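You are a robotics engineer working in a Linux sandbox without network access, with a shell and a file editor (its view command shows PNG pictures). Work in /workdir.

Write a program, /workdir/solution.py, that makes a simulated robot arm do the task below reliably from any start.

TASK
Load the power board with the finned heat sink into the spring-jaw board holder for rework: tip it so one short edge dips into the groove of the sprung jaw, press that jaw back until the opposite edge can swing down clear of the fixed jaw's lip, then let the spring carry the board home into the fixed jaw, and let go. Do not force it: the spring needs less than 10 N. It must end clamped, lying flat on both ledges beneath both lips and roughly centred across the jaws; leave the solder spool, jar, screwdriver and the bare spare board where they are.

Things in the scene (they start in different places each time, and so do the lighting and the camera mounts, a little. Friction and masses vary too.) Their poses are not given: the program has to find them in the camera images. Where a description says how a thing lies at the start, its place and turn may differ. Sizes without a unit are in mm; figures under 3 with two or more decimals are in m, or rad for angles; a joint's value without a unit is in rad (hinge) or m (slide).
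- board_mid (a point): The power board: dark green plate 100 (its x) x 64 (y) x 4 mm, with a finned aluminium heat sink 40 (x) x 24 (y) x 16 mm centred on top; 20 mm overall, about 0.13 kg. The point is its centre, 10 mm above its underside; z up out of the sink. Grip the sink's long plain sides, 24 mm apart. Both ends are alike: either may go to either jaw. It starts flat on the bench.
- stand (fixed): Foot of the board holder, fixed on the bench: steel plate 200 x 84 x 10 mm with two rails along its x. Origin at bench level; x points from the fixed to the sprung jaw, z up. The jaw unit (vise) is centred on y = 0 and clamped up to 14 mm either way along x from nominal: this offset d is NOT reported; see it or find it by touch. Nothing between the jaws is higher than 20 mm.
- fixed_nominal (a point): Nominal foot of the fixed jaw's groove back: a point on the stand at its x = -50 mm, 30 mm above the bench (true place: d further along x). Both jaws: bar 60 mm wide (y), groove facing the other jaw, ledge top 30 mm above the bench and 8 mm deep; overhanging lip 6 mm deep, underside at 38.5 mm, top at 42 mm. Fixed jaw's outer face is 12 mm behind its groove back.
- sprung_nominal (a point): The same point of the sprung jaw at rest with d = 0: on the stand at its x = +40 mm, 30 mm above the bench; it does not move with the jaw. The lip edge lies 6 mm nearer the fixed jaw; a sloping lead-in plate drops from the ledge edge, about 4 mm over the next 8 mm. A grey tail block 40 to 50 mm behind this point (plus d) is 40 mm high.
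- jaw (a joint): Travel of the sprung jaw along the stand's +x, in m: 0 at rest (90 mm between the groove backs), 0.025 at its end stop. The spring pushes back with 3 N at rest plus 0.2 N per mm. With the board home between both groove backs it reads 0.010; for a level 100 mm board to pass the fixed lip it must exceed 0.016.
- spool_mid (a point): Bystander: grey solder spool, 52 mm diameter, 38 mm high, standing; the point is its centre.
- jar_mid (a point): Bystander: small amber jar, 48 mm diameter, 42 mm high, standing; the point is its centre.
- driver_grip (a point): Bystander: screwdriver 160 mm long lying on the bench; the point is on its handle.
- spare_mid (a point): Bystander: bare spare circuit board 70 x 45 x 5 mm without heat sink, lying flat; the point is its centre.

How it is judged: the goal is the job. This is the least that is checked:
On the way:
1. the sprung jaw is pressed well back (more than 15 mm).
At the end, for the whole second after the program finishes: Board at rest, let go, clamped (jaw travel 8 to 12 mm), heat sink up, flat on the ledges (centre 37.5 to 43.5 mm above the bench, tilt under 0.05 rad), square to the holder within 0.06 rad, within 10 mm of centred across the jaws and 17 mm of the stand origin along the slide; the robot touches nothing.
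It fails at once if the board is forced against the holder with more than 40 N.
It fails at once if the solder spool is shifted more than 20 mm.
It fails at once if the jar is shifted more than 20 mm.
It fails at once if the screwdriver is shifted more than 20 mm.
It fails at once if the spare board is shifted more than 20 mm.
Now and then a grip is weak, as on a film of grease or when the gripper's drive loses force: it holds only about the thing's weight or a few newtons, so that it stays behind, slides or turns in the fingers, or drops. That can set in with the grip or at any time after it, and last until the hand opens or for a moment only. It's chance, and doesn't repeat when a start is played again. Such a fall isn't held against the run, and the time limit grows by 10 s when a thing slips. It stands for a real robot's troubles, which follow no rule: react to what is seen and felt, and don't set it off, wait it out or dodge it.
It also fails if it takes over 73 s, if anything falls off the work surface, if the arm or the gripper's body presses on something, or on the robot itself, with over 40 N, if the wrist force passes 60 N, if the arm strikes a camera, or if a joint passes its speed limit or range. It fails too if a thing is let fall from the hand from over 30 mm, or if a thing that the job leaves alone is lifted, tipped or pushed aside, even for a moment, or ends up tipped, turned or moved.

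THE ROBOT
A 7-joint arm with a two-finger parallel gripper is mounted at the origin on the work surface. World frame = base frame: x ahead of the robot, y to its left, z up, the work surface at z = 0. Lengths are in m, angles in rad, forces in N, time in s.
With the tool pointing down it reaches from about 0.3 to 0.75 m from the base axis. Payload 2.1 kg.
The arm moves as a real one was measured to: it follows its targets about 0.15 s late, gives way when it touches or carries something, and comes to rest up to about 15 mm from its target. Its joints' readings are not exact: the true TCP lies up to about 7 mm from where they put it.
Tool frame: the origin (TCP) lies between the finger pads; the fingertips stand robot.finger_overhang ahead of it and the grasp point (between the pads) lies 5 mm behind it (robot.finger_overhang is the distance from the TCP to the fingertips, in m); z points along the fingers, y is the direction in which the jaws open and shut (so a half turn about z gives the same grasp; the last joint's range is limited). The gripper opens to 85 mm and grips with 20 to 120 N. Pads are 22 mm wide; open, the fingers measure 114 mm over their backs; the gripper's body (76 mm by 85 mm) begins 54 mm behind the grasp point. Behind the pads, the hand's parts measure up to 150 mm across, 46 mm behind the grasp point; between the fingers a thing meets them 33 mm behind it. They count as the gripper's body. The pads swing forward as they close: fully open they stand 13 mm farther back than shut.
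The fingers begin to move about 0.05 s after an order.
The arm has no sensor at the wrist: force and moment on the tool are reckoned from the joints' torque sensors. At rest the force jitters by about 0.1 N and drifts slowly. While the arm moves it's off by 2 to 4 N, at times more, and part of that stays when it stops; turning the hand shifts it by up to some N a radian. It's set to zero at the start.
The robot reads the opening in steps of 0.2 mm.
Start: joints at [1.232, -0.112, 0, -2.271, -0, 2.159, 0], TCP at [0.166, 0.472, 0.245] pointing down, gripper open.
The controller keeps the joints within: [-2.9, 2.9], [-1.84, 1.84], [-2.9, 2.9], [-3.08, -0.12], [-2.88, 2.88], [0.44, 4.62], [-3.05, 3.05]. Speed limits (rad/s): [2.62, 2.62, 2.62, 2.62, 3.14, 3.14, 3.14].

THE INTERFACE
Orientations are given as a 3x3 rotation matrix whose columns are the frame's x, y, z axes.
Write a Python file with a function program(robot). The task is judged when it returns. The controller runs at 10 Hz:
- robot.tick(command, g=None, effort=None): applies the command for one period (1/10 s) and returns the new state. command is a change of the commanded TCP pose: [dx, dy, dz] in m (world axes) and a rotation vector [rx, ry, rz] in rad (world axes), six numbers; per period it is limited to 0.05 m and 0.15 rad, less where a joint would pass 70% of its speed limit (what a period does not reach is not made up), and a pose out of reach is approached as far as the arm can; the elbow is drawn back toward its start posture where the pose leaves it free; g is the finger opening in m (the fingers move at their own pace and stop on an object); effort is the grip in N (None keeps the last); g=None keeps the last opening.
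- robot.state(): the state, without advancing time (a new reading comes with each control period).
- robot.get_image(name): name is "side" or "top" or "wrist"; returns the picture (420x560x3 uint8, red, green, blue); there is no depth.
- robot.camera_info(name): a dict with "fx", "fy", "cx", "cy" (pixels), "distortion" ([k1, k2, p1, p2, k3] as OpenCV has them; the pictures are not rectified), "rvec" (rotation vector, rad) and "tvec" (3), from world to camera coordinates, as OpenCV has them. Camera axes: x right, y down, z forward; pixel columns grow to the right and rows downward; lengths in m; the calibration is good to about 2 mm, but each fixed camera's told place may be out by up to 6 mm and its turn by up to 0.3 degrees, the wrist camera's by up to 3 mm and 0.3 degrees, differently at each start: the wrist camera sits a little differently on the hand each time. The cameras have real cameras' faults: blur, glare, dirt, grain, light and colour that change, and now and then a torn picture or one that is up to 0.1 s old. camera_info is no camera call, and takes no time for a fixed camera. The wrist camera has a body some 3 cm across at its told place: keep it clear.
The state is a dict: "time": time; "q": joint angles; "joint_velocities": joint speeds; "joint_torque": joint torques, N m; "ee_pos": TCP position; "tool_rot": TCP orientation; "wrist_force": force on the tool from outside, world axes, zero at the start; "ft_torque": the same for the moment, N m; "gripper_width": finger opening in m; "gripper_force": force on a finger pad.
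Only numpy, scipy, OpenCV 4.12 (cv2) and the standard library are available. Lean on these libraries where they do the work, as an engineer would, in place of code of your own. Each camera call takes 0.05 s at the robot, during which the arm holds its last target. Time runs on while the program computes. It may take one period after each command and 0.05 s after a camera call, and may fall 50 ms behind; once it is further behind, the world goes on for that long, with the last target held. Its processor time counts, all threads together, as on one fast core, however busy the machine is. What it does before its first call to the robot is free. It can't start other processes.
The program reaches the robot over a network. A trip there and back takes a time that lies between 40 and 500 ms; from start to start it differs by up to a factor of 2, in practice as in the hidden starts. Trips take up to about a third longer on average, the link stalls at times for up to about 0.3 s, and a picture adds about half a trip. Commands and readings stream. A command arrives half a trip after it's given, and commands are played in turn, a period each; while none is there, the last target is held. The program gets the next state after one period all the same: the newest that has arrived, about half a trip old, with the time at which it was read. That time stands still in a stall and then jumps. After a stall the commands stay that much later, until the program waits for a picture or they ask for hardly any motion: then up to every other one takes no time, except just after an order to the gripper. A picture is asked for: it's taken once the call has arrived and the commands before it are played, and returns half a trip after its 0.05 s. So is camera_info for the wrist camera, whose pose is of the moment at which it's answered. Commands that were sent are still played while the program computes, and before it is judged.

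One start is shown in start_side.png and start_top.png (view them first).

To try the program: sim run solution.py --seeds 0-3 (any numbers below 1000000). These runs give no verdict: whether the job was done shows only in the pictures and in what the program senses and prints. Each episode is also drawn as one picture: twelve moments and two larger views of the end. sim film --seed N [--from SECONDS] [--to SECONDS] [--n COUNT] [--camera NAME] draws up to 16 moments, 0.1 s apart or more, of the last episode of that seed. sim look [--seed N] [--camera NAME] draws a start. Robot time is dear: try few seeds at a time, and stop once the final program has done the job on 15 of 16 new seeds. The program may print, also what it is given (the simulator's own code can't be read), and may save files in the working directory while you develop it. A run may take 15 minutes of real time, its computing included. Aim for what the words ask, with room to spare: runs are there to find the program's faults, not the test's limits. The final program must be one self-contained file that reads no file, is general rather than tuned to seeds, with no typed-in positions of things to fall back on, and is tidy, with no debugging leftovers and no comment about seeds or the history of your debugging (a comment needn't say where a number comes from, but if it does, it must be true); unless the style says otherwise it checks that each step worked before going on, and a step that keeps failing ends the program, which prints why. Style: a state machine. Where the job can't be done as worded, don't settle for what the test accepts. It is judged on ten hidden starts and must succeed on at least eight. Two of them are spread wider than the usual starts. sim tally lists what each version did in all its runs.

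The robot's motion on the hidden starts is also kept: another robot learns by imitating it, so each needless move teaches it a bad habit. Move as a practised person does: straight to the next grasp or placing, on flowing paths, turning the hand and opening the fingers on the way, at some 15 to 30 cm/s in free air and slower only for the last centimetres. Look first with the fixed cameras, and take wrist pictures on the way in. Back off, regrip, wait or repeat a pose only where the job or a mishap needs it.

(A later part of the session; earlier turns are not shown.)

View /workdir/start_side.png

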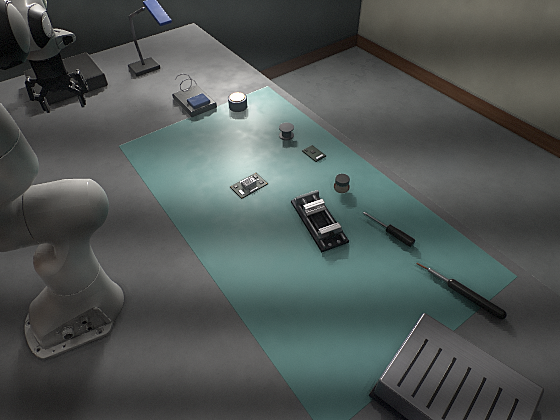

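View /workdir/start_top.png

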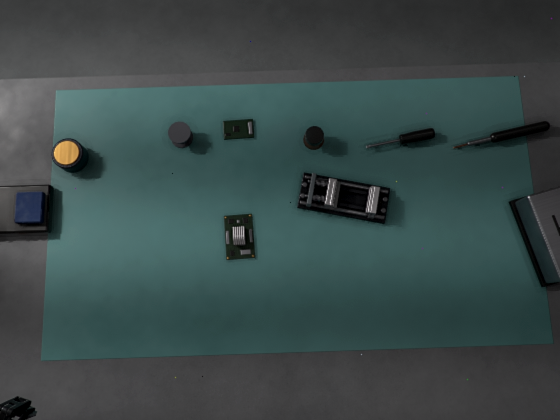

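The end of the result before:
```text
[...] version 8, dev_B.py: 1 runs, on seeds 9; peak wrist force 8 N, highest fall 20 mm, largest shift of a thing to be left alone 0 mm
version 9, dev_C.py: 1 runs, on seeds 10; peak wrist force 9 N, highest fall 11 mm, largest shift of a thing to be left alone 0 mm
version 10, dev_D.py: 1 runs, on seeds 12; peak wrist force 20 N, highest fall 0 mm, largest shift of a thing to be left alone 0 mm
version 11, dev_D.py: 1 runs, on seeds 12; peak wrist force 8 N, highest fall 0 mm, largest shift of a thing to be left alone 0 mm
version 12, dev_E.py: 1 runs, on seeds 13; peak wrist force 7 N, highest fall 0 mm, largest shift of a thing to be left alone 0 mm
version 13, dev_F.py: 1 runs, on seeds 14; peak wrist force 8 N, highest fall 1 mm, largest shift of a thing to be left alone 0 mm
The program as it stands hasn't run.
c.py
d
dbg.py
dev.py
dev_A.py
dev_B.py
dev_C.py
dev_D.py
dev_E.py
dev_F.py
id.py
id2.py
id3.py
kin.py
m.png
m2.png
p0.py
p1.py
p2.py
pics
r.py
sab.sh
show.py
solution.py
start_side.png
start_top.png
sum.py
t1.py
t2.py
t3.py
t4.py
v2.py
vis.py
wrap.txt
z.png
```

```bash
cd /workdir && sed -n 267,615p solution.py
```

```bash
cd /workdir && python3 show.py t 16 | cut -c1-210
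```

```text
    def fit(self, model, guess, spread, hiders=lambda T, travel: [], offset=0.0, travel=0.0):
        """Fits a thing's marks to the picture. `spread` tells how far the guess may be out: along (mm) and
        about (mrad) the thing's own x, y, z and, for the holder, in vise offset and jaw travel (mm).
        A last unknown is how many pixels bright areas bleed into dark ones."""
        spread = np.r_[np.r_[spread, 1e-3, 1e-3][:8] * 1e-3, 0.8]
        slides = np.stack([-1.0 * (model["part"] == PLATE), 1.0 * (model["part"] == JAW)], 1)
        outward = np.sign(np.sum((model["p"] - model["p"].mean(0)) * model["n"], 1))
        bleeds = (model["channel"] == LIGHT) & (model["width"] == 0)
        x = np.zeros(9)

        def place(x, local):
            T = guess @ rigid(x[3:6], x[:3])
            return T, apply(T, local + np.outer(slides @ (x[6:8] + (offset, travel)), (1, 0, 0)))

        scale = self.focal / norm(guess[:3, 3] - self.eye)
        wide = int(np.clip(2.5 * scale * spread[:2].max(), 5, 40))
        for stage, reach in enumerate((wide, min(wide, 14), min(wide, 8), 5, 4)):
            T, points = place(x, model["p"])
            normals = model["n"] @ T[:3, :3].T
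            face_seen = outward * np.sum((self.eye - points) * normals, 1) > 0
            local = model["p"] - np.outer(face_seen * model["drop"], (0, 0, 1))
            seen = self.visible(points, hiders(T, travel + x[7]))
            if seen.sum() < 12:
                return Fit(guess, offset, travel, 0.0)
            points, normals, weight = place(x, local)[1][seen], normals[seen], model["weight"][seen]
            uv = self.project(points)
            tangent = self.project(points + MM * np.cross(T[:3, 2], normals)) - uv
            normal = tangent[:, ::-1] * (1, -1) / norm(tangent, axis=1, keepdims=True)
            normal *= np.sign(np.sum((self.project(points + MM * normals) - uv) * normal, 1, keepdims=True))
            match = self.responses(model[seen], uv + x[8] * bleeds[seen, None] * normal, normal, scale, reach)
            if stage == 0:
                move = common_shift(match, normal, weight)
            else:
                move, strength = nearest_peaks(match)
                weight = weight * np.clip(strength / 0.4, 0, 1) ** 2
            slopes = np.column_stack([np.sum((self.project(place(x + e, local)[1][seen]) - uv) * normal, 1) / 1e-5
                                      for e in np.eye(9)[:8] * 1e-5] + [bleeds[seen]])
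            change = np.zeros(9)
            for noise in np.maximum(np.array([1.0, 0.6, 0.35, 0.25]) * reach, 1.5):
                trust = weight / (1 + ((move - slopes @ change) / noise) ** 2) ** 2 / EDGE_NOISE ** 2
                change = np.linalg.solve(slopes.T @ (trust[:, None] * slopes) + np.diag(spread ** -2),
                                         slopes.T @ (trust * move) - x / spread ** 2)
            x += change
        at_fit = np.clip(np.rint(slopes @ change).astype(int) + reach, 0, 2 * reach)
        hit = (np.abs(move - slopes @ change) < 2.0) & (match[np.arange(len(match)), at_fit] > 0.2)
        found = hit.sum() / (len(hit) + 8)  # a few marks prove little
        return Fit(place(x, local)[0], offset + x[6], travel + x[7], found)


def common_shift(match, normal, weight):
    """Each mark's part, along its normal, of the one shift in the picture that suits them all best."""
    reach = match.shape[1] // 2
    shifts = np.mgrid[-reach:reach + 1:2, -reach:reach + 1:2].reshape(2, -1).T
    index = np.clip(np.rint(shifts @ normal.T).astype(int) + reach, 0, 2 * reach)
    lenient = match + cv2.dilate(match, np.ones((1, 1 + 2 * (reach // 8))))
    votes = lenient[np.arange(len(match)), index] @ np.sqrt(weight)
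    return normal @ shifts[(votes * np.exp(-0.2 * (shifts ** 2).sum(1) / reach ** 2)).argmax()]


def nearest_peaks(match):
    """Each mark's way, in pixels along its normal, to a good match nearby, and how good that is."""
    reach = match.shape[1] // 2
    steps = np.arange(-reach, reach + 1)
    peak = (match * np.exp(-0.3 * (steps / reach) ** 2))[:, 1:-1].argmax(1) + 1
    before, top, after = (match[np.arange(len(match)), peak + i] for i in (-1, 0, 1))
    return steps[peak] + np.clip((after - before) / np.maximum(2 * (2 * top - before - after), 1e-6), -1, 1), top


def best_of(fits):
    return max(fits, key=lambda fit: fit.found)


WORKSPACE = (0.53, 0.0), (0.3, 0.56)   # centre and half size of what the arm reaches in front of it


def find_board(view):
    return best_of(view.fit(BOARD_ON_MAT, T, (5, 5, 0.1, 1, 1, 100))
                   for T in view.search(BOARD_ON_MAT_PLAN, *WORKSPACE, 0.0, 3))


def find_holder(view):
    """The foot plate is found by its shape; the jaws and the tail block tell which way round it lies."""
    plate = view.search(PLATE_PLAN, *WORKSPACE, 0.0, 1)[0]
    fits = [view.fit(HOLDER, plate @ turn @ pose(x * MM), (8, 8, 0.1, 1, 1, 100, 10), jaw_boxes)
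            for turn in (np.eye(4), HALF_TURN) for x in (4, 26, 48)]
    return max(fits, key=lambda fit: fit.found - 10 * max(0, abs(fit.offset) - 14 * MM))


# --------------------------------------------------------------------------------------- moving

# The arm as a joint-and-flange spring with dry friction, fitted to its measured motion.
LINKS = [(0, 0.333, 0), (0, 0, -1), (0, 0.316, 1), (0.0825, 0, 1), (-0.0825, 0.384, -1), (0, 0, 1), (0.088, 0, 1)]
FLANGE = 0.107
JOINT_STIFFNESS, FLANGE_STIFFNESS = np.diag([40.0, 30, 50, 25, 35, 25, 10]), np.diag([1000.0] * 3 + [17.0] * 3)
JOINT_DAMPING, FLANGE_DAMPING = np.diag([4.0, 6, 5, 5, 3, 2, 1]), np.diag([60.0] * 3 + [2.5] * 3)
FRICTION = np.array([0.6, 1.8, 0.5, 1.3, 0.8, 0.75, 0.35])
STEERED = GRIP @ NOSE   # the point of the hand whose errors are corrected

# Errors that are left alone, along (m) and about (rad) the hand's heading, its left and the vertical.
FREE = np.array([0.5, 0.5, 0.5, 4, 4, 4]) * 1e-3
ON_LEDGE = np.array([0.5, 1, 4, 15, 4, 10]) * 1e-3
YIELDING = np.array([100, 1, 4, 15, 8, 20]) * 1e-3
STILL = np.ones(6)


def jacobians(q, point):
    """The arm's Jacobians at a point of the hand and at the flange."""
    T, axes, origins = np.eye(4), [], []
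    for (a, d, quarter_turns), angle in zip(LINKS, q):
        T = T @ rigid((quarter_turns * np.pi / 2, 0, 0), (a, 0, 0)) @ rigid((0, 0, angle), (0, 0, d))
        axes.append(T[:3, 2])
        origins.append(T[:3, 3])
    return [np.hstack([np.cross(axes, p - np.array(origins)), axes]).T
            for p in (point, origins[-1] + FLANGE * axes[-1])]


class Mishap(Exception):
    """Breaks off a state; its arguments are the next state and the reason."""


class Arm:
    """Plays overlapping smooth legs of the hand. Friction, drag and expected loads are fed forward;
    the error that remains is learnt from the readings, allowing for how late they are."""

    def __init__(self, robot):
        self.robot = robot
        self.state = robot.state()
        self.sent = self.hand
        self.lens = robot.camera_info("wrist")
        self.mount = inv(self.hand) @ inv(rigid(self.lens["rvec"], self.lens["tvec"]))
        self.lag = 4.0                              # periods from an order to the reading that shows it
        self.read_at = -1.0
        self.ref = np.r_[unwound(self.hand), 0, 0]  # pose, then the push (N) of the nose forward and down
        self.plan = np.zeros((0, 8))                # the changes of ref in the coming periods
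        self.bias, self.rub = np.zeros(6), np.zeros(7)
        self.past = [(self.hand @ STEERED, self.bias)]
        self.slack, self.opening, self.watch = FREE, None, None
        self.tare, self.free_bias = np.zeros(3), np.zeros(6)

    @property
    def hand(self):
        T = np.eye(4)
        T[:3, :3], T[:3, 3] = self.state["tool_rot"], self.state["ee_pos"]
        return T @ FLIP

    @property
    def goal(self):
        return pose(*(self.ref + self.plan.sum(0))[:6])

    @property
    def force(self):
        return self.state["wrist_force"] - self.tare

    def go(self, goal, least, blend=0.0, push=(0, 0)):
        """Adds a leg of at least `least` seconds and plays all but the share `blend` of it."""
        change = np.r_[unwound(goal), push] - self.ref - self.plan.sum(0)
        count = int(np.ceil(max(least, norm(change[:3]) / 0.2, norm(change[3:6]) / 0.8) / TICK - 1e-6))
        u = np.linspace(0, 1, count + 1)
        self.plan = np.pad(self.plan, ((0, max(0, count - len(self.plan))), (0, 0)))
        self.plan[:count] += np.outer(np.diff(u * u * (3 - 2 * u)), change)
        for _ in range(round(count * (1 - blend))):
            self.step()

    def brake(self):
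        """Ends the motion and forgets what was learnt in contact."""
        self.plan = self.plan[:3] * np.array([0.7, 0.4, 0.15])[:len(self.plan), None]
        self.bias = self.free_bias
        self.past = [(aim, self.bias) for aim, _ in self.past]

    def until(self, condition, patience):
        for _ in range(round(patience / TICK)):
            if condition():
                return True
            self.step()
        return condition()

    def step(self):
        if len(self.plan):
            self.ref, self.plan = self.ref + self.plan[0], self.plan[1:]
        aim = pose(*self.ref[:6]) @ STEERED
        heading = np.kron(np.eye(2), pose(yaw=self.ref[3])[:3, :3])
        motion = gap(aim, self.past[-1][0])
        correction = self.correction(heading)
        self.bias = self.bias + correction
        if self.slack is FREE:
            self.free_bias = self.bias
        self.past = self.past[-11:] + [(aim, self.bias)]

        J, Jf = jacobians(self.state["q"], (self.hand @ STEERED)[:3, 3])
        to_joints = np.linalg.pinv(J)
        self.rub = np.clip(self.rub + to_joints @ (motion + correction) / 0.003, -1, 1)
        torque = (0.7 * FRICTION * self.rub
                  + 0.5 * (JOINT_DAMPING + Jf.T @ FLANGE_DAMPING @ Jf) @ to_joints @ motion / TICK
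                  + J.T @ heading @ (self.ref[6], 0, -self.ref[7], 0, 0, 0))
        lead = J @ np.linalg.solve(JOINT_STIFFNESS + Jf.T @ FLANGE_STIFFNESS @ Jf, torque)

        command = gap(nudged(aim, self.bias + lead) @ inv(STEERED), self.sent)
        command /= max(1, norm(command[:3]) / 0.045, norm(command[3:]) / 0.14)
        self.sent = nudged(self.sent, command)
        self.state = self.robot.tick(command, self.opening, GRIP_FORCE)
        if self.watch:
            self.watch()

    def correction(self, heading):
        """A share of the error that earlier corrections, still on their way, will not remove."""
        if self.state["time"] <= self.read_at:
            return np.zeros(6)
        self.read_at, steered = self.state["time"], self.hand @ STEERED
        early, (aim, bias), late = (self.past[max(0, len(self.past) - 1 - round(self.lag) + i)] for i in (-1, 0, 1))
        speed = np.abs(gap(late[0], early[0])) / (2 * TICK)
        if norm(speed[:3]) > 0.15:  # at speed, the place along the path tells the lag
            behind = np.argmin([norm((T - steered)[:3, 3]) for T, _ in self.past[::-1]])
            self.lag += 0.3 * (np.clip(behind, 2, 9) - self.lag)
        error = heading.T @ (gap(aim, steered) - (self.bias - bias))
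        doubt = self.slack + 0.08 * np.repeat([norm(speed[:3]), norm(speed[3:])], 3)
        error = np.sign(error) * np.clip(np.abs(error) - doubt, 0, [0.006] * 3 + [0.03] * 3)
        gain = 0.35 / (1 + (norm(speed[:3]) / 0.08) ** 2 + (norm(speed[3:]) / 0.4) ** 2)
        limit = np.array([0.012] * 3 + [0.05] * 3)
        bias = np.clip(self.bias + gain * heading @ error, self.free_bias - 0.6 * limit, self.free_bias + 0.6 * limit)
        return np.clip(bias, -limit, limit) - self.bias

    def look(self):
        """A wrist picture, taken as the hand comes to rest."""
        self.until(lambda: not len(self.plan), 5)
        self.step()
        rgb = self.robot.get_image("wrist")
        self.state = self.robot.state()
        self.past = self.past[-1:]
        return View(rgb, self.lens, self.hand @ self.mount, hand_boxes(self.hand, self.state["gripper_width"]))


# -------------------------------------------------------------------------------------- the job

GRIP_FORCE = 80.0
OPEN = 46 * MM
LEDGE, LIP_TOP = 30 * MM, 42 * MM
TIPPED = 0.26           # pitch at which the nose enters the groove while the tail clears the fixed lip
PRESSED = 21 * MM       # jaw travel for the swing: between the 16 mm needed and the end stop
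CLEAR = 18 * MM         # the least travel at which the swing is begun
HOME = 10 * MM
REST = 1.5              # N with which the nose rests on the ledge
GOOD_FIT = 0.45
TRIES = 6               # of any one state
TIME_LIMIT = 70.0


def spring(travel):
    return 3.0 + 200.0 * travel


def beyond_noise(change, noise):
    """Keeps a measured change that is large against the noise, and fades out a small one."""
    return change ** 3 / (change ** 2 + noise ** 2)


class Job:
    def __init__(self, robot):
        self.robot, self.arm = robot, Arm(robot)
        self.board = self.holder = None     # world poses
        self.offset = self.travel = 0.0     # of the vise on the stand, and of the sprung jaw when last seen
        self.grip = GRIP                    # the board in the hand
        self.on_bench = True                # where the board was last picked up or seen lying
        self.grip_known = False             # it was gripped lying flat, so its pitch in the hand is sure
        self.slipped = False                # it has been seen to move in the fingers
        self.visits = Counter()
        self.fruitless_searches = 0

    def run(self):
        state, reason = self.locate, "time is up"
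        while state:
            self.visits[state] += 1
            if self.visits[state] > TRIES or self.arm.state["time"] > TIME_LIMIT:
                print(f"Giving up at '{state.__name__}': {reason}.")
                return
            try:
                state = state()
            except Mishap as mishap:
                self.arm.brake()
                state, reason = mishap.args
                print(f"{self.arm.state['time']:.1f} s: {reason}; next: {state.__name__}.")
        print("The board is clamped in the holder.")

    # ---- geometry and senses

    def nose_at(self, x, z, pitch):
        """The hand pose that puts the held board's nose there, in the holder's middle plane."""
        return self.holder @ pose(x, 0, z, pitch=pitch) @ inv(self.grip @ NOSE)

    @property
    def ledge(self):
        """The height to aim the nose at: lower with an unsure grip, so that touch decides."""
        return LEDGE if self.grip_known else LEDGE - 2.5 * MM

    def held(self, end):
        """Where an end of the held board is now, in the holder's frame."""
        return coords(inv(self.holder) @ self.arm.hand @ self.grip @ end)

    def grasp_pose(self):
        """Of the two ways to grip the board, the one that the wrist can reach with least turning in all."""
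        def turning(board):
            yaw = unwound(board)[3]
            to_holder = abs(unwound(self.holder)[3] - yaw)
            return 0.5 * abs(yaw - self.arm.ref[3]) + to_holder + 10 * (abs(twist(board)) > 2.7)
        self.board = min(self.board, self.board @ HALF_TURN, key=turning)
        return pose(z=-self.holder[2, 3] / 2) @ self.board @ inv(GRIP)  # camera and joints each get half a say in height

    def watch_grip(self):
        if self.arm.state["gripper_width"] < 16 * MM:
            self.board = self.arm.hand @ self.grip
            over_holder = norm((inv(self.holder) @ self.board)[:2, 3] - (-45 * MM, 0)) < 50 * MM
            raise Mishap(self.inspect if over_holder else self.search, "the board slipped from the fingers")

    def watch_contact(self):
        self.watch_grip()
        if norm(self.arm.force) > 17:
            raise Mishap(self.set_down, "the board met more resistance than the spring gives")

    def spring_force(self):
        return -self.holder[:3, 0] @ self.arm.force

    def look_from(self, above):
        """Opens the empty hand and draws it up and over to a pose, for a picture."""
        arm = self.arm
        arm.watch, arm.opening = None, OPEN
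        arm.go(pose(z=above[2, 3] - arm.goal[2, 3]) @ arm.goal, 0.7, blend=0.6)
        arm.slack = FREE
        arm.go(above, 0.6)
        return arm.look()

    def hiders_of_board(self, T, _):
        return sink_boxes(T) + jaw_boxes(self.holder, self.travel)

    def see_board_in_hand(self, view):
        """Updates the grip from a picture, which shows the tail well and the pitch only roughly."""
        hand, pads = self.arm.hand, pose(z=14 * MM)

        def hiders(T, _):
            return sink_boxes(T) + jaw_boxes(self.holder, np.clip((inv(self.holder) @ T @ NOSE)[0, 3], 0, 25 * MM))

        def fit(turn, spread):
            return view.fit(BOARD, hand @ self.grip @ pads @ pose(pitch=turn) @ inv(pads), spread, hiders)

        seen = fit(0, (6, 3, 4, 8, 40, 12))
        if seen.found < 0.6:
            turned = best_of(fit(turn, (12, 3, 6, 8, 120, 12)) for turn in (-0.45, -0.2, 0, 0.2))
            seen = turned if turned.found > seen.found + 0.12 else seen
        if seen.found < GOOD_FIT:
            return False
        tail = inv(hand) @ seen.T @ TAIL
```

```text
== log 16
appro 1.14 [168.3 470.4 242.3] err [ 0.4  2.4  1.1 -6.6  0.   0. ] b [0. 0. 0. 0. 0. 0.] [ 0.5 -0.  -0.3] 85.4 0
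appro 1.34 [184.4 462.  233.9] err [  4.   20.2   9.5 -55.3   0.2   0.2] b [0. 0. 0. 0. 0. 0.] [ 0.5  0.1 -0.3] 85.4 0
appro 1.54 [213.2 446.9 218.9] err [  14.3   50.4   24.  -138.7    1.7    0.6] b [0. 0. 0. 0. 0. 0.] [-0.5  0.7 -0.2] 62.6 0
appro 1.73 [251.4 426.9 199. ] err [  29.8   72.4   35.7 -212.5    4.2    1.5] b [0. 0. 0. 0. 0. 0.] [-2.2 -0.8  0.8] 46.0 0
appro 1.94 [295.6 403.7 176. ] err [  47.2   79.2   41.8 -261.8    5.4    3.6] b [0. 0. 0. 0. 0. 0.] [-1.6  1.3 -0.4] 46.0 0
appro 2.14 [342.3 379.3 151.6] err [  63.    78.5   46.  -290.     3.4    5.2] b [0. 0. 0. 0. 0. 0.] [ 0.1  0.4 -0.8] 46.0 0
appro 2.34 [388.2 355.2 127.7] err [  72.7   70.2   47.5 -294.3    3.4    0.9] b [0. 0. 0. 0. 0. 0.] [-1.6  1.7 -0.8] 46.0 0
appro 2.54 [429.8 333.4 106. ] err [  73.3   59.8   43.9 -274.2    9.2   -7.2] b [0. 0. 0. 0. 0. 0.] [ 0.4 -0.1 -0.1] 46.0 0
appro 2.74 [463.7 315.7  88.3] err [  68.3   48.3   38.6 -237.4    7.3   -4.6] b [0. 0. 0. 0. 0. 0.] [-1.  -0.2 -1.3] 46.0 0
appro 2.93 [486.6 303.7  76.4] err [  55.9   34.9   30.6 -187.8    2.     4.8] b [0. 0. 0. 0. 0. 0.] [-0.7  0.9  0.7] 46.0 0
appro 3.14 [495.  299.3  72. ] err [  28.2   18.3   15.7 -105.4    6.9   11.2] b [0. 0. 0. 0. 0. 0.] [ 1.   0.9 -1. ] 46.0 0
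grasp 3.82 [495.5 298.6  72. ] err [ 1.3  0.5 -3.5 -3.2 -0.7 14.3] b [ 0.1  0.   1.   2.2 -2.9  0. ] [-0.3 -0.7 -1. ] 46.0 0
grasp 4.01 [497.6 295.5  63.9] err [ 4.6  0.3  4.6 -5.5 -1.7 13.8] b [ 0.1  0.1  2.1  4.6 -6.   0. ] [-0.2 -0.  -0.2] 46.0 0
grasp 4.22 [498.1 294.7  46. ] err [ 4.8 -0.3 22.7 -7.  -2.1 11.1] b [ 0.1  0.1  2.5  5.6 -7.2  0. ] [ 0.8 -0.2  0.5] 46.0 0
grasp 4.42 [498.2 294.7  28.1] err [ 1.2  0.7 37.6 -9.3 -4.4  5.7] b [ 0.1  0.1  2.5  6.  -7.7  1. ] [0.2 1.1 1.1] 46.0 0
grasp 4.62 [498.2 294.7  20. ] err [ 0.4  3.2 28.3 -7.8 -4.8  4.1] b [ 0.1  0.1  2.5  5.9 -7.8  2.2] [ 0.6 -0.4  0.2] 46.0 0
grasp 4.82 [498.2 294.7  20. ] err [ 1.7  3.9  6.9 -5.4 -3.1  2.8] b [ 0.1  0.1  2.5  5.8 -7.8  2.4] [ 1.3  0.2 -0.9] 46.0 0
grasp 5.02 [498.2 294.7  20. ] err [ 1.4  4.2 -2.6 -6.2 -3.9  0.3] b [ 0.1  0.1  2.5  5.8 -7.8  2.4] [-0.4  0.6  0.6] 46.0 0
grasp 5.22 [498.2 294.7  20. ] err [ 1.7  2.5 -1.8 -7.  -6.5 -3.1] b [ 0.1  0.1  2.5  5.8 -7.8  2.4] [ 0.9  0.4 -0.6] 37.6 0
carry 5.4 [498.2 294.7  23.7] err [ 1.8  0.5 -4.1 -7.7 -8.5 -8.2] b [ 0.1  0.1  2.5  5.8 -7.8  2.4] [-0.4 -1.8 -3.9] 22.0 82
carry 5.62 [498.2 294.7  46.4] err [  2.1   0.6 -27.1  -8.8 -11.4  -8. ] b [ 0.1  0.1  2.5  5.8 -7.8  2.4] [ 0.8 -1.  -1. ] 22.0 82
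carry 5.82 [502.1 285.   73.8] err [ 12.3  -3.  -52.8   3.7 -16.6 -10.5] b [ 0.5 -0.4  2.5  1.  -8.6  4.9] [ 0.1 -0.8 -3.6] 22.0 82
carry 6.02 [512.8 258.7  87.3] err [ 40.5 -12.9 -45.6  42.4 -27.4 -17.4] b [ 0.5 -0.4  2.5 -0.4 -7.5  4.6] [ 0.2  0.1 -2.4] 22.0 82
carry 6.22 [528.6 219.6  87.7] err [ 72.9 -20.2  -8.5  74.4 -45.  -18.5] b [ 0.5 -0.4  2.5 -1.  -6.6  3.4] [-0.8  2.9 -0.3] 22.0 82
carry 6.42 [548.1 171.6  88.2] err [ 91.2 -18.6  12.1  84.9 -59.  -17.3] b [ 0.5 -0.4  2.5 -1.  -6.6  3.1] [-0.2  1.9  0. ] 22.0 82
carry 6.62 [569.6 118.8  88.7] err [104.2 -10.5  12.6  86.1 -68.5  -4.2] b [ 0.5 -0.4  2.5 -1.  -6.6  3.1] [ 0.4  2.4 -1.7] 23.7 11
carry 6.82 [591.4  64.9  89.2] err [109.6  -5.3  17.6  86.1 -71.9  -8.1] b [ 0.5 -0.4  2.5 -1.  -6.6  3.1] [-0.4  0.9 -2.9] 23.7 11
carry 7.02 [612.1  14.   89.7] err [106.5   3.3  23.3  82.4 -72.9 -14.7] b [ 0.5 -0.4  2.5 -1.  -6.6  3.1] [ 0.1  1.3 -1. ] 23.7 11
carry 7.21 [630.  -30.   90.1] err [ 99.3  11.4  26.1  75.1 -71.2 -20.2] b [ 0.5 -0.4  2.5 -1.  -6.6  3.1] [-0.2  0.3 -0.9] 23.7 11
carry 7.42 [643.4 -63.2  90.4] err [ 79.2   7.7  21.5  58.  -56.2 -20.4] b [ 0.5 -0.4  2.5 -1.  -6.6  3.1] [-0.6  2.4 -2.3] 23.7 11
carry 7.61 [651.  -81.7  90.6] err [ 54.    5.5  13.   37.6 -38.4 -16.9] b [ 0.5 -0.4  2.5 -1.  -6.6  3.1] [-1.3  0.9 -2.5] 23.7 11
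sight 7.82 [ 28.  60. 260.] [ 49.1   2.2  60.2  10.7 244.5 -13.8] b [-0.5 -0.4  2.5] [-6.   3.   3.1] F [ 0.9  0.9 -0.3] 23.7 11
dip 8.49 [ 24.4  59.8 260.7] [ 30.2  -2.   58.1  -0.6 263.8  -7.4] b [-0.2  0.2  3.1] [-2.9  3.1  3.1] F [0.1 0.8 1.3] 23.7 11
dip 8.7 [  9.4  59.9 260.4] [ 30.2  -1.9  58.1  -0.5 263.8  -7.1] b [-0.1  0.4  3.4] [-1.8  3.1  3.1] F [0.3 0.6 1.1] 23.7 11
dip 8.9 [ -5.7  55.4 260.1] [ 25.3  -0.9  59.6  -6.5 262.   -5.1] b [-0.1  0.4  3.4] [-1.5  3.1  3.1] F [ 0.1 -0.6 -0.9] 23.7 11
dip 9.1 [-12.5  45.5 260. ] [  8.6   0.6  61.2  -9.8 260.1  -6.1] b [-0.1  0.4  3.4] [-1.1  3.1  3.3] F [-0.5 -1.5 -0.3] 23.7 11
dip 9.29 [-12.5  35.5 260. ] [ -6.2   1.8  57.4  -8.8 258.6  -4. ] b [-0.1  0.4  3.4] [-0.6  3.1  4. ] F [-0.7  0.8  2. ] 23.7 11
dip 9.5 [-10.3  30.7 260. ] [-11.3   3.4  46.1  -7.2 252.6   6.8] b [-0.1  0.4  3.4] [-0.6  3.1  4. ] F [-1.3  0.   1.1] 23.7 11
dip 9.7 [ -6.2  30.3 260. ] [ -9.4   3.2  35.2  -1.1 249.4  11.3] b [-0.1  0.4  3.4] [-0.6  5.1  4. ] F [-1.4  0.7  0.9] 23.7 11
set_d 9.9 [ -4.4  30.1 255.3] [ -8.    2.7  29.9   2.7 248.6  11.1] b [-0.1  0.4  3.4] [-0.6  4.   4. ] F [-1.6  0.2 -1.4] 23.7 11
set_d 10.1 [ -5.6  30.5 225.7] [ -7.5   1.9  29.8  10.7 254.7  11.9] b [-0.1  0.4  3.4] [-0.6  4.8  4. ] F [-1.9 -0.9  1.7] 23.7 11
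set_d 10.3 [ -7.3  31.1 185.9] [ -5.6   1.1  29.7  14.3 256.3  12.3] b [-0.1  0.3  3.4] [-0.6  4.8  4. ] F [-1.9 -0.5  0.8] 23.7 11
set_d 10.49 [ -8.6  31.5 156.3] [ -5.7   0.1  29.7   4.7 238.4   3.8] b [-0.1  0.3  3.4] [-0.6  4.8  4. ] F [-1.2 -0.5 -0.4] 23.7 10
relea 10.7 [ -8.8  31.6 151.6] [ -9.6   2.2  30.8  -0.9 199.2   2.9] b [-0.1  0.3  3.4] [-0.6  4.8  4. ] F [-0.8 -0.  -0.9] 23.7 10
relea 10.9 [ -8.8  31.6 151.6] [-11.1   1.6  31.7  -1.6 169.4   2.4] b [-0.1  0.3  3.4] [-0.6  4.8  4. ] F [-0.2 -1.9  0.4] 23.7 10
inspe 11.1 [ -8.8  34.7 151.6] [-10.9   0.1  32.3  -1.1 163.    0.3] b [-0.1  0.3  3.4] [-0.6  4.8  4. ] F [-1.  -0.2 -0.4] 45.5 0
inspe 11.3 [ -8.7  53.6 151.6] [ -9.7  -0.6  32.3   0.1 161.4  -0.5] b [-0.1  0.3  3.4] [-0.6  4.8  4. ] F [-1.2 -0.3 -0.2] 46.0 0
inspe 11.49 [  1.6  78.1 114.3] [-10.2  -1.1  33.2  -1.2 160.7  -2. ] b [0.  0.4 3.4] [-0.6  1.8  4. ] F [-2.  -0.2 -0.1] 46.0 0
inspe 11.7 [20.6 92.2 44.9] [-10.7  -2.6  50.7  -2.8 161.   -5. ] b [0.  0.4 3.4] [-0.6  1.   4. ] F [-1.5 -2.4 -0.7] 46.0 0
inspe 11.89 [30.8 93.9  7.6] [ -1.2  -1.2  78.9  -3.5 128.2  -2.7] b [0.  0.4 3.4] [-0.6  1.   4. ] F [-2.1 -0.8  0.7] 46.0 0
grasp 12.98 [653.2 -96.5 115. ] err [  4.9   1.1   1.7  -1.2 -27.8   0. ] b [-0.1 -0.   2.7 -0.7 -0.9  4. ] [0.7 0.7 0.7] 46.0 0
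grasp 13.19 [ 659.7 -118.8  109.9] err [  26.7    0.2   11.4    4.5 -167.7  -10.8] b [ 0.1  0.1  2.  -0.7 -0.9  4. ] [0.5 0.6 0.4] 46.0 0
grasp 13.39 [ 662.2 -127.6   90.1] err [  26.8    1.1   32.9   14.2 -178.2   -9.6] b [ 0.2  0.1  1.8 -0.7 -0.9  4. ] [0.3 1.3 0. ] 46.0 0
grasp 13.59 [ 663.3 -131.7   69.2] err [  4.8   3.6  44.9  10.  -47.    7. ] b [ 0.2  0.1  1.8 -0.7 -0.9  4. ] [0.1 0.9 1.6] 46.0 0
grasp 13.79 [ 663.8 -133.6   59.7] err [  4.3   2.6  29.8  13.4 -11.   10.8] b [ 0.2  0.1  1.8 -0.7 -0.9  4. ] [-1.   2.2 -0.2] 46.0 0
grasp 13.99 [ 663.8 -133.6   59.7] err [  3.3   4.2   7.2  10.9 -10.2   8.4] b [ 0.2  0.1  1.8 -1.5 -3.2  2.5] [ 1.3  0.4 -0.4] 46.0 0
grasp 14.19 [ 663.8 -133.6   59.7] err [  3.4   4.6  -2.8  10.4 -10.1   6.4] b [ 0.2  0.1  1.8 -2.  -4.2  2. ] [-0.7  1.4 -0.6] 46.0 0
grasp 14.39 [ 663.8 -133.6   59.7] err [ 2.5  3.  -1.7 10.1 -8.4  3. ] b [ 0.2  0.1  1.8 -2.  -4.2  2. ] [ 1.4  1.  -1.3] 46.0 0
grasp 14.59 [ 663.8 -133.6   59.7] err [ 2.2  2.5 -1.4 10.  -7.7  1.2] b [ 0.2  0.1  1.8 -2.  -4.2  2. ] [-3.1  1.4  8.8] 22.9 35
extra 14.79 [-16.6  31.1 212.8] [-14.2   1.9  30.4   8.5 203.1  16.9] b [ 0.  -0.2  1.8] [-3.3  3.2  2. ] F [-0.   0.5 -1.7] 21.8 82
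extra 14.99 [-17.7  30.8 218.4] [-14.3   1.9  30.4   8.5 203.1  16.9] b [ 0.  -0.2  1.8] [-3.3  3.2  2. ] F [-0.3  0.5 -0.8] 21.8 82
extra 15.19 [-18.9  30.4 225.4] [-14.3   1.9  30.4   8.5 203.2  16.9] b [ 0.  -0.2  1.8] [-3.3  3.2  2. ] F [-1.   0.8 -1. ] 21.8 82
extra 15.38 [-20.1  30.1 232. ] [-15.    2.4  30.4  12.3 206.2  18.8] b [ 0.  -0.2  1.8] [-3.3  3.2  2. ] F [-0.4  0.7 -0.9] 21.8 82
extra 15.59 [-20.9  29.8 236.2] [-16.8   3.3  30.4  15.8 212.2  21.9] b [ 0.  -0.2  1.8] [-3.3  3.2  2. ] F [ 0.4  0.4 -0.2] 21.8 82
extra 15.79 [-21.   30.3 236.8] [-17.9   4.1  30.2  18.4 218.3  24.8] b [ 0.  -0.2  1.8] [-3.3  3.2  2. ] F [ 0.1  0.9 -0.2] 21.8 82
extra 15.99 [-21.   33.7 236.8] [-18.5   4.2  30.   20.3 222.7  25.4] b [ 0.  -0.2  1.8] [-3.3  3.2  2. ] F [ 2.   1.3 -0.9] 21.8 82
extra 16.19 [-21.   38.5 236.8] [-18.6   4.2  30.   20.6 223.5  25.5] b [ 0.  -0.2  1.8] [-3.3  3.2  2. ] F [ 2.2  0.8 -0. ] 21.8 82
extra 16.39 [-21.   42.9 236.8] [-18.9   3.7  31.1  20.2 224.2  23.8] b [ 0.  -0.2  1.8] [-3.3  3.2  2. ] F [ 0.4  0.6 -2.4] 23.5 18
extra 16.59 [-21.   44.8 236.8] [-19.7   1.5  36.2  18.6 227.1  16.4] b [ 0.  -0.2  1.8] [-3.3  3.2  2. ] F [ 1.3  0.7 -1.1] 23.5 18
carry 16.79 [ 662.7 -138.1   77.3] err [  1.9  -3.   -6.7   8.2  -6.9 -10.1] b [ 0.2  0.1  1.8 -2.  -4.2  2. ] [-0.9  0.4 -1.5] 23.5 18
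carry 16.98 [ 662.4 -137.2   83.5] err [  1.8  -3.  -11.1   7.7  -7.2  -9.9] b [-0.3 -0.1  2.  -3.4 -3.1  0. ] [ 1.2 -0.5 -1.3] 23.5 18
carry 17.18 [ 660.4 -130.7   88.7] err [ -3.9  -2.8 -16.5   8.4 -10.2  -7.8] b [-0.7 -0.2  2.3 -4.9 -2.  -2. ] [ 1.1  0.7 -1.9] 23.5 18
carry 17.39 [ 657.2 -120.2   89.8] err [-15.7  -2.4 -13.3   9.4 -14.1  -4. ] b [-0.7 -0.2  2.5 -5.4 -1.3 -2.3] [ 1.1  0.3 -0.6] 23.5 18
carry 17.59 [ 653.6 -108.4   90.1] err [-22.2  -2.4  -8.5  13.5 -17.4  -0.3] b [-0.7 -0.2  2.5 -5.5 -1.1 -3.5] [-0.1  0.5 -1.3] 23.5 18
carry 17.77 [650.4 -98.   90.3] err [-21.6  -1.3  -7.5  13.9 -18.8   6.8] b [-0.7 -0.2  2.5 -5.7 -1.2 -4.9] [ 0.3  0.2 -2.4] 23.5 18
carry 17.99 [648.4 -91.4  90.5] err [-14.5   0.3  -6.5  12.1 -16.9  15.6] b [-0.7 -0.2  2.5 -6.1 -1.4 -5. ] [ 0.7  0.5 -1.1] 23.5 18
sight 18.18 [ 28.  60. 260.] [ 22.5   1.4  58.5   9.6 248.1  18.7] b [0.  0.7 2.5] [-2.1  6.7 -5. ] F [-0.7  1.3 -0.9] 23.5 18
dip 18.91 [ 24.9  57.  261.9] [ 32.7   7.   55.3   4.7 256.9  12.3] b [-0.2 -0.2  2.9] [-6.8  7.6 -5. ] F [0.5 0.  0.8] 23.5 18
dip 19.11 [  9.7  58.2 261.1] [ 32.7   6.9  55.3   4.7 257.   12.1] b [-0.3 -0.6  3.1] [-8.5  7.9 -5. ] F [0.1 0.2 0.6] 23.5 18
dip 19.32 [ -5.6  54.9 260.4] [ 28.    6.6  56.7  -2.2 259.5   7.7] b [-0.3 -0.6  3.1] [-9.5  7.9 -5. ] F [2.7 0.4 0.8] 23.5 18
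dip 19.52 [-12.5  45.5 260. ] [ 10.3   4.6  60.1 -11.6 266.3  -1. ] b [-0.3 -0.6  3.1] [-9.5  7.9 -4. ] F [1.4 0.9 1. ] 23.5 18
dip 19.71 [-12.5  35.5 260. ] [ -6.3   3.8  57.3 -12.7 268.1  -1.2] b [-0.3 -0.6  3.1] [-9.5  7.2 -2. ] F [ 1.3 -0.3  1.3] 23.5 18
dip 19.92 [-10.3  30.1 260. ] [-13.4   3.7  45.9 -11.2 266.1   5.2] b [-0.3 -0.6  3.1] [-9.5  6.4 -2. ] F [1.6 1.1 2.2] 23.5 18
dip 20.12 [ -6.2  28.4 260. ] [-12.6   3.4  34.4  -6.  264.6   5.6] b [-0.3 -0.6  3.1] [-9.5  6.3 -1.9] F [1.4 0.9 1. ] 23.5 18
set_d 20.32 [ -4.5  27.7 256.1] [-11.9   2.9  28.9  -3.2 264.1   4.5] b [-0.3 -0.6  3.1] [-9.5  7.2 -2. ] F [0.9 2.4 1.2] 23.5 18
set_d 20.52 [ -6.7  28.6 231.5] [ -7.5   1.9  27.6   4.1 263.2   5.6] b [-0.3 -0.6  3.1] [-9.5  7.2 -2. ] F [0.8 1.5 1. ] 23.5 18
set_d 20.72 [ -9.7  29.8 198.3] [ -4.9   1.9  26.5   7.  261.6   6.9] b [-0.3 -0.6  3.1] [-9.5  7.2 -2. ] F [ 1.9 -0.3  1.3] 23.5 17
set_d 20.92 [-11.9  30.7 173.7] [ -6.7   0.9  27.6  -5.7 243.3  -3.2] b [-0.3 -0.8  3.1] [-9.5  7.2 -2. ] F [1.5 1.1 1.4] 23.5 17
relea 21.1 [-12.3  30.8 169.8] [-11.6   0.8  29.4  -8.9 215.6  -7.5] b [-0.3 -0.8  3.1] [-9.5  7.2 -2. ] F [ 2.3 -0.   2. ] 23.5 17
relea 21.31 [-12.3  30.8 169.8] [-14.3   0.1  31.4  -9.4 188.9  -7.9] b [-0.3 -0.8  3.1] [-9.5  7.2 -2. ] F [ 3.  -0.1  1.8] 23.5 17
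inspe 21.52 [-12.3  33.7 169.8] [-14.4  -0.9  31.6  -8.8 182.8  -9.2] b [-0.3 -0.8  3.1] [-9.5  7.2 -2. ] F [0.7 0.8 2. ] 45.5 0
inspe 21.72 [-12.3  51.6 169.8] [-13.6  -1.3  31.5  -8.3 181.7  -9.7] b [-0.3 -0.8  3.1] [-9.5  7.2 -2. ] F [1.9 0.  1.6] 46.0 0
inspe 21.92 [  0.   75.  128.3] [-13.8  -2.1  32.6  -8.2 181.5 -11.3] b [ 0.  -0.5  3. ] [-6.3  2.8 -0.6] F [2.  0.5 0.6] 46.0 0
inspe 22.11 [22.7 89.1 51.3] [-14.8  -3.5  47.3  -8.9 182.4 -13.9] b [ 0.  -0.5  3. ] [-4.8  1.5 -0.3] F [1.8 0.7 1.4] 46.0 0
inspe 22.32 [34.7 91.2  9.9] [ -2.3  -2.   76.2 -10.1 140.5  -9.5] b [ 0.  -0.5  3. ] [-4.7  1.5 -0.3] F [ 0.1 -0.1  1.8] 46.0 0
grasp 23.34 [652.6 -96.7 114.3] err [  2.4   0.4   0.9  -6.  -38.7  -2.1] b [ 0.5  0.2  2.7  0.3 -4.9  0.6] [0.7 0.6 0.8] 46.0 0
grasp 23.54 [ 656.9 -110.3  107.7] err [  14.6    0.2   11.    -2.4 -227.7   -8.6] b [ 0.5  0.2  2.4  0.4 -4.9  1.5] [0.7 0.7 0.8] 46.0 0
grasp 23.74 [ 659.5 -118.7   86.7] err [  13.     0.5   32.9    8.1 -241.6   -7.4] b [ 0.5  0.2  2.3  0.4 -4.9  1.7] [ 0.8 -0.1 -0.4] 46.0 0
grasp 23.93 [ 661.2 -124.5   65.1] err [  3.1   1.4  45.    6.1 -66.9   9.8] b [ 0.5  0.2  2.3  0.4 -4.9  1.7] [ 0.1  0.9 -0.3] 46.0 0
grasp 24.13 [ 662.  -127.2   55.2] err [ 8.2  2.1 35.3  9.7 -6.9 11.1] b [ 0.5  0.2  2.3  0.4 -4.9  1.7] [0.6 1.4 0.4] 46.0 0
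grasp 24.33 [ 662.  -127.2   55.2] err [ 0.9  5.6  9.9 -2.8 -5.9  8.5] b [ 0.5  0.2  2.3  0.4 -6.5  1.4] [-1.  -0.9  0.8] 46.0 0
grasp 24.54 [ 662.  -127.2   55.2] err [ 1.   2.2 -2.4 -1.1 -4.9  6.9] b [ 0.5  0.2  2.3  0.3 -6.8  1.6] [ 0.6 -0.4 -0.1] 46.0 0
grasp 24.74 [ 662.  -127.2   55.2] err [ 0.2  0.5 -1.9 -1.4 -3.5  3.7] b [ 0.5  0.2  2.3  0.3 -6.8  1.6] [ 0.1  0.2 -0.1] 46.0 0
grasp 24.94 [ 662.  -127.2   55.2] err [ 0.  -0.1 -1.7 -1.4 -3.   1.5] b [ 0.5  0.2  2.3  0.3 -6.8  1.6] [-2.5  3.2  7.6] 22.9 35
extra 25.14 [ -6.7  21.6 287.2] [ -5.7  -1.2  20.7  -0.3 276.2   9.9] b [ 0.  -0.5  2.3] [-6.6  1.9  1.6] F [ 2.2  0.5 -0.7] 21.8 81
extra 25.34 [-10.   21.3 307.6] [ -5.7  -1.2  20.7  -0.3 276.2  10. ] b [ 0.  -0.5  2.3] [-6.6  1.9  1.6] F [ 2.3  0.7 -0.7] 21.8 81
extra 25.54 [-14.2  20.9 333.1] [ -6.5  -0.9  21.    0.3 279.5  11.1] b [ 0.  -0.5  2.3] [-6.6  1.9  1.6] F [ 1.7  0.8 -1.4] 21.8 81
extra 25.74 [-18.1  20.5 356.9] [ -8.8   0.1  21.    8.1 294.4  15.5] b [ 0.  -0.5  2.3] [-6.6  1.9  1.6] F [ 1.9  1.1 -1.7] 21.8 81
extra 25.93 [-20.6  20.3 372.1] [-12.3   0.8  20.6   9.9 318.6  16.8] b [ 0.  -0.5  2.3] [-6.6  1.9  1.6] F [ 2.5 -0.2 -0.7] 21.8 81
extra 26.14 [-21.   20.8 374.3] [-16.4   0.7  20.5   9.6 344.3  17.6] b [ 0.  -0.5  2.3] [-6.6  1.9  1.6] F [ 2.  -0.1 -0.4] 21.8 81
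extra 26.34 [-21.   24.1 374.3] [-18.8   0.6  20.5   9.4 360.1  17.9] b [ 0.  -0.5  2.3] [-6.6  1.9  1.6] F [ 1.1 -0.4 -0.3] 21.8 81
extra 26.53 [-21.   29.  374.3] [-19.3   0.6  20.5   9.5 362.8  18.1] b [ 0.  -0.5  2.3] [-6.6  1.9  1.6] F [ 0.6 -0.2 -0.7] 21.8 81
extra 26.73 [-21.   33.4 374.3] [-19.5   0.2  21.4   8.9 363.3  16.8] b [ 0.  -0.5  2.3] [-6.6  1.9  1.6] F [ 1.1  0.5 -2.3] 21.8 81
extra 26.94 [-21.   35.2 374.3] [-20.2  -2.4  27.2   5.6 365.5   7.5] b [ 0.  -0.5  2.3] [-6.6  1.9  1.6] F [ 1.9  2.  -3.1] 21.8 81
carry 27.14 [ 666.  -138.8   75.6] err [  2.6  -3.1  -6.    2.9  -7.5 -11.5] b [ 0.5  0.2  2.3  0.3 -6.8  1.6] [ 0.  -0.  -2.5] 21.8 81
carry 27.34 [ 665.7 -138.    81.8] err [  3.4  -3.  -10.4   1.9  -5.2 -12.3] b [-0.1 -0.   2.4 -1.6 -5.   0.8] [ 1.9  0.9 -3.2] 21.8 81
carry 27.53 [ 663.6 -132.2   87.6] err [ -1.1  -3.2 -16.8   0.8  10.7 -10.9] b [-0.6 -0.2  2.6 -3.7 -2.9  0.1] [ 1.6  1.2 -2.7] 21.8 81
carry 27.74 [ 660.3 -122.9   89.5] err [-13.1  -3.2 -15.2  -3.5  37.   -7.2] b [-0.6 -0.2  2.8 -4.2 -1.8  0.1] [-1.5 -1.1 -2.4] 21.8 81
carry 27.93 [ 656.5 -112.4   90.8] err [-20.9  -2.9 -11.   -4.2  59.4  -1.3] b [-0.6 -0.2  2.8 -4.3 -1.8  0.1] [ 0.2 -0.5 -1.7] 21.8 81
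carry 28.14 [ 653.1 -103.1   91.9] err [-20.1  -2.5  -8.8  -4.5  61.    2.1] b [-0.6 -0.2  2.8 -4.3 -1.8  0.1] [ 0.6 -0.6 -2.3] 21.8 81
carry 28.34 [651.  -97.3  92.6] err [-15.   -2.4  -7.7  -4.1  49.2   2.6] b [-0.6 -0.2  2.8 -4.3 -1.8  0.1] [-0.7  0.6  0.1] 21.8 81
sight 28.54 [ 28.  60. 260.] [ 19.5  -2.3  56.5  -4.5 286.2  -0.5] b [0.  0.7 2.8] [-0.3  4.6  0.1] F [ 1.3  0.2 -1.6] 21.8 81
dip 29.29 [ 19.7  57.7 293.8] [ 24.6   2.7  55.8  -2.  307.4   0.1] b [0.4 1.1 3.3] [-0.3  2.6  0.2] F [0.1 0.  0.7] 21.8 81
dip 29.49 [  6.6  58.6 280. ] [ 24.6   2.7  55.8  -2.  307.3   0.1] b [0.5 1.2 3.5] [-0.3  1.8  0.2] F [ 0.6 -0.2  1.3] 21.8 81
dip 29.69 [ -6.5  55.  266.3] [ 20.    4.3  56.9  -2.  300.8   0.6] b [0.5 1.2 3.5] [-0.3  1.8  0.2] F [ 2.7 -0.   1. ] 21.8 81
dip 29.88 [-12.5  45.5 260. ] [  5.4   4.6  60.4  -4.1 288.7   0.1] b [0.5 1.2 3.5] [-0.3  1.8  0.2] F [0.3 0.7 1.2] 21.8 81
dip 30.09 [-12.5  35.5 260. ] [ -8.9   3.6  56.8  -5.1 274.1  -0.7] b [0.5 1.2 3.5] [-0.3  1.8  0.2] F [3.  0.8 0.6] 21.8 81
dip 30.28 [-10.3  30.1 260. ] [-13.3   4.1  45.7  -3.9 262.8   7.3] b [0.5 1.2 3.5] [-0.3  1.8  0.2] F [1.8 0.6 1.7] 21.8 81
dip 30.48 [ -6.2  28.4 260. ] [-11.5   5.1  35.1   1.3 258.7  15.1] b [0.5 1.2 3.5] [-0.3  1.8  0.2] F [1.3 1.3 1.9] 21.8 81
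press 30.68 [ -3.4  27.5 256.9] [-10.7   4.7  29.6   3.9 258.1  14.3] b [0.5 0.6 3.5] [-0.3  1.8  0.2] F [0.1 0.1 2.2] 21.8 81
press 30.89 [ -0.   27.5 241.7] [ -8.2   2.9  29.1   8.3 258.7  11.7] b [0.5 0.1 3.5] [-0.3  1.8  0.2] F [-0.6  1.5  6. ] 21.8 81
press 31.09 [  4.5  27.5 229.2] [ -7.9   2.6  29.2   8.9 258.8  11.1] b [1.  0.1 3.5] [-0.3  1.8  0.2] F [-2.3  1.3  7.6] 21.8 81
press 31.29 [ 10.5  27.5 215. ] [ -4.5   0.8  29.1   3.9 251.1   6.8] b [2.4 0.1 3.5] [-0.3  1.8  0.2] F [-3.1  3.5  8. ] 21.8 82
press 31.48 [ 16.5  27.5 200.8] [  0.3  -1.6  29.9   0.7 240.1   1.2] b [2.5 0.1 3.5] [-0.3  1.3  0.2] F [-3.1  1.7  6.7] 21.8 82
press 31.69 [ 20.4  27.5 191.4] [ 10.7  -2.3  30.1  -0.8 221.5  -0.9] b [2.6 0.1 3.5] [-0.3  0.9  0.2] F [-4.1  1.4  6.8] 21.8 81
press 31.88 [ 21.   27.5 190. ] [ 16.3  -2.3  30.2  -1.7 208.4  -3. ] b [2.6 0.1 3.5] [-0.3  0.9  0.2] F [-6.   1.   6.2] 21.8 81
swing 32.55 [ 19.   27.6 205.9] [ 17.8  -2.3  30.    5.5 234.5  -2.4] b [2.7 0.9 3.5] [-0.4 -0.7  0.2] F [-6.2  1.7  5.9] 21.8 81
swing 32.76 [ 19.8  28.3 155.7] [ 17.9  -2.3  30.    5.3 234.   -2.5] b [2.8 1.2 3.5] [-0.4 -1.3  0.2] F [-6.1  1.3  6.2] 21.8 81
swing 32.96 [20.5 29.2 99.8] [ 19.   -1.7  30.5   2.3 213.8  -5.8] b [2.8 1.3 3.5] [-0.4 -1.3  0.2] F [-7.4 -1.2  2.6] 21.8 81
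swing 33.15 [20.9 29.9 60.9] [ 19.   -0.5  30.2  -1.1 167.6  -4.8] b [2.8 1.3 3.5] [-0.4 -1.3  0.2] F [-4.5 -0.9  3.2] 21.8 81
swing 33.36 [21. 30. 55.] [ 18.8  -0.   30.   -4.3 110.8  -3.2] b [2.9 1.3 3.5] [-0.4 -1.3  0.2] F [-5.  -0.   2.3] 21.8 81
ease_ 33.56 [20.5 30.  53.9] [19.   0.1 29.9 -5.2 72.2 -1.8] b [3.  1.3 3.5] [-0.4 -1.3  0.2] F [-5.2  0.8  3.1] 21.8 81
ease_ 33.75 [17.5 30.  47.1] [19.4  0.1 30.  -3.4 63.9 -1.1] b [3.  1.3 3.5] [-0.4 -1.3  0.2] F [-4.8  0.6  3.3] 21.8 81
ease_ 33.96 [13.5 29.8 31.7] [20.   0.1 30.1 -1.7 62.  -0.7] b [3.  1.3 3.5] [-0.4 -1.6  0.2] F [-5.   2.   2.5] 21.8 81
ease_ 34.15 [10.5 29.5 11.1] [17.5  0.2 30.1 -2.1 56.3 -1.7] b [3.  1.3 3.5] [-0.4 -1.6  0.2] F [-3.6  0.5  2. ] 21.8 81
ease_ 34.35 [10.  29.2 -3.7] [12.4  0.4 30.1 -3.6 43.  -1.8] b [3.  1.3 3.5] [-0.4 -1.6  0.2] F [-2.9 -1.   3. ] 21.8 81
ease_ 34.56 [ 10.  29. -10.] [10.7  0.8 30.7 -1.6 19.5  1. ] b [3.  1.3 3.5] [-0.4 -1.6  0.2] F [1.  0.3 4.7] 21.8 81
relea 34.75 [ 10.  29. -10.] [10.5  1.2 31.7  1.4  7.1  3. ] b [3.  1.3 3.5] [-0.4 -1.6  0.2] F [ 0.8 -0.5  4.9] 21.8 81
relea 34.96 [ 10.  29. -10.] [10.7  1.6 31.6  0.6 -0.4  3.7] b [3.  1.3 3.5] [-0.4 -1.6  0.2] F [1.5 0.  2.5] 30.2 0
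inspe 35.16 [ 10.   41.6 -10. ] [11.5  2.6 28.7 -2.6 -5.5  6.3] b [3.  1.3 3.5] [-0.4 -1.6  0.2] F [1.9 2.3 3.2] 46.0 0
inspe 35.36 [11.9 67.3 -3.2] [11.7  1.  29.7 -2.9 -5.9  3.3] b [2.6 0.9 3.5] [-0.6 -1.7  0.2] F [0.8 1.1 1.9] 46.0 0
inspe 35.55 [22.9 86.9 35.6] [10.8 -0.4 36.6 -2.4 -4.9  0.9] b [2.6 0.9 3.5] [-0.6 -1.8  0.2] F [1.7 1.  0.2] 46.0 0
inspe 35.75 [33.8 88.4 74.5] [10.8 -2.1 66.2  1.5 -2.1 -5.1] b [2.6 0.9 3.5] [-0.6 -1.9  0.2] F [2.  1.  1.3] 46.0 0
inspe 35.96 [35.7 88.  81.2] [23.4 -2.7 92.2 15.3 23.9 -8.8] b [2.6 0.9 3.5] [-0.6 -1.9  0.2] F [ 0.3 -0.8  1.9] 46.0 0
```

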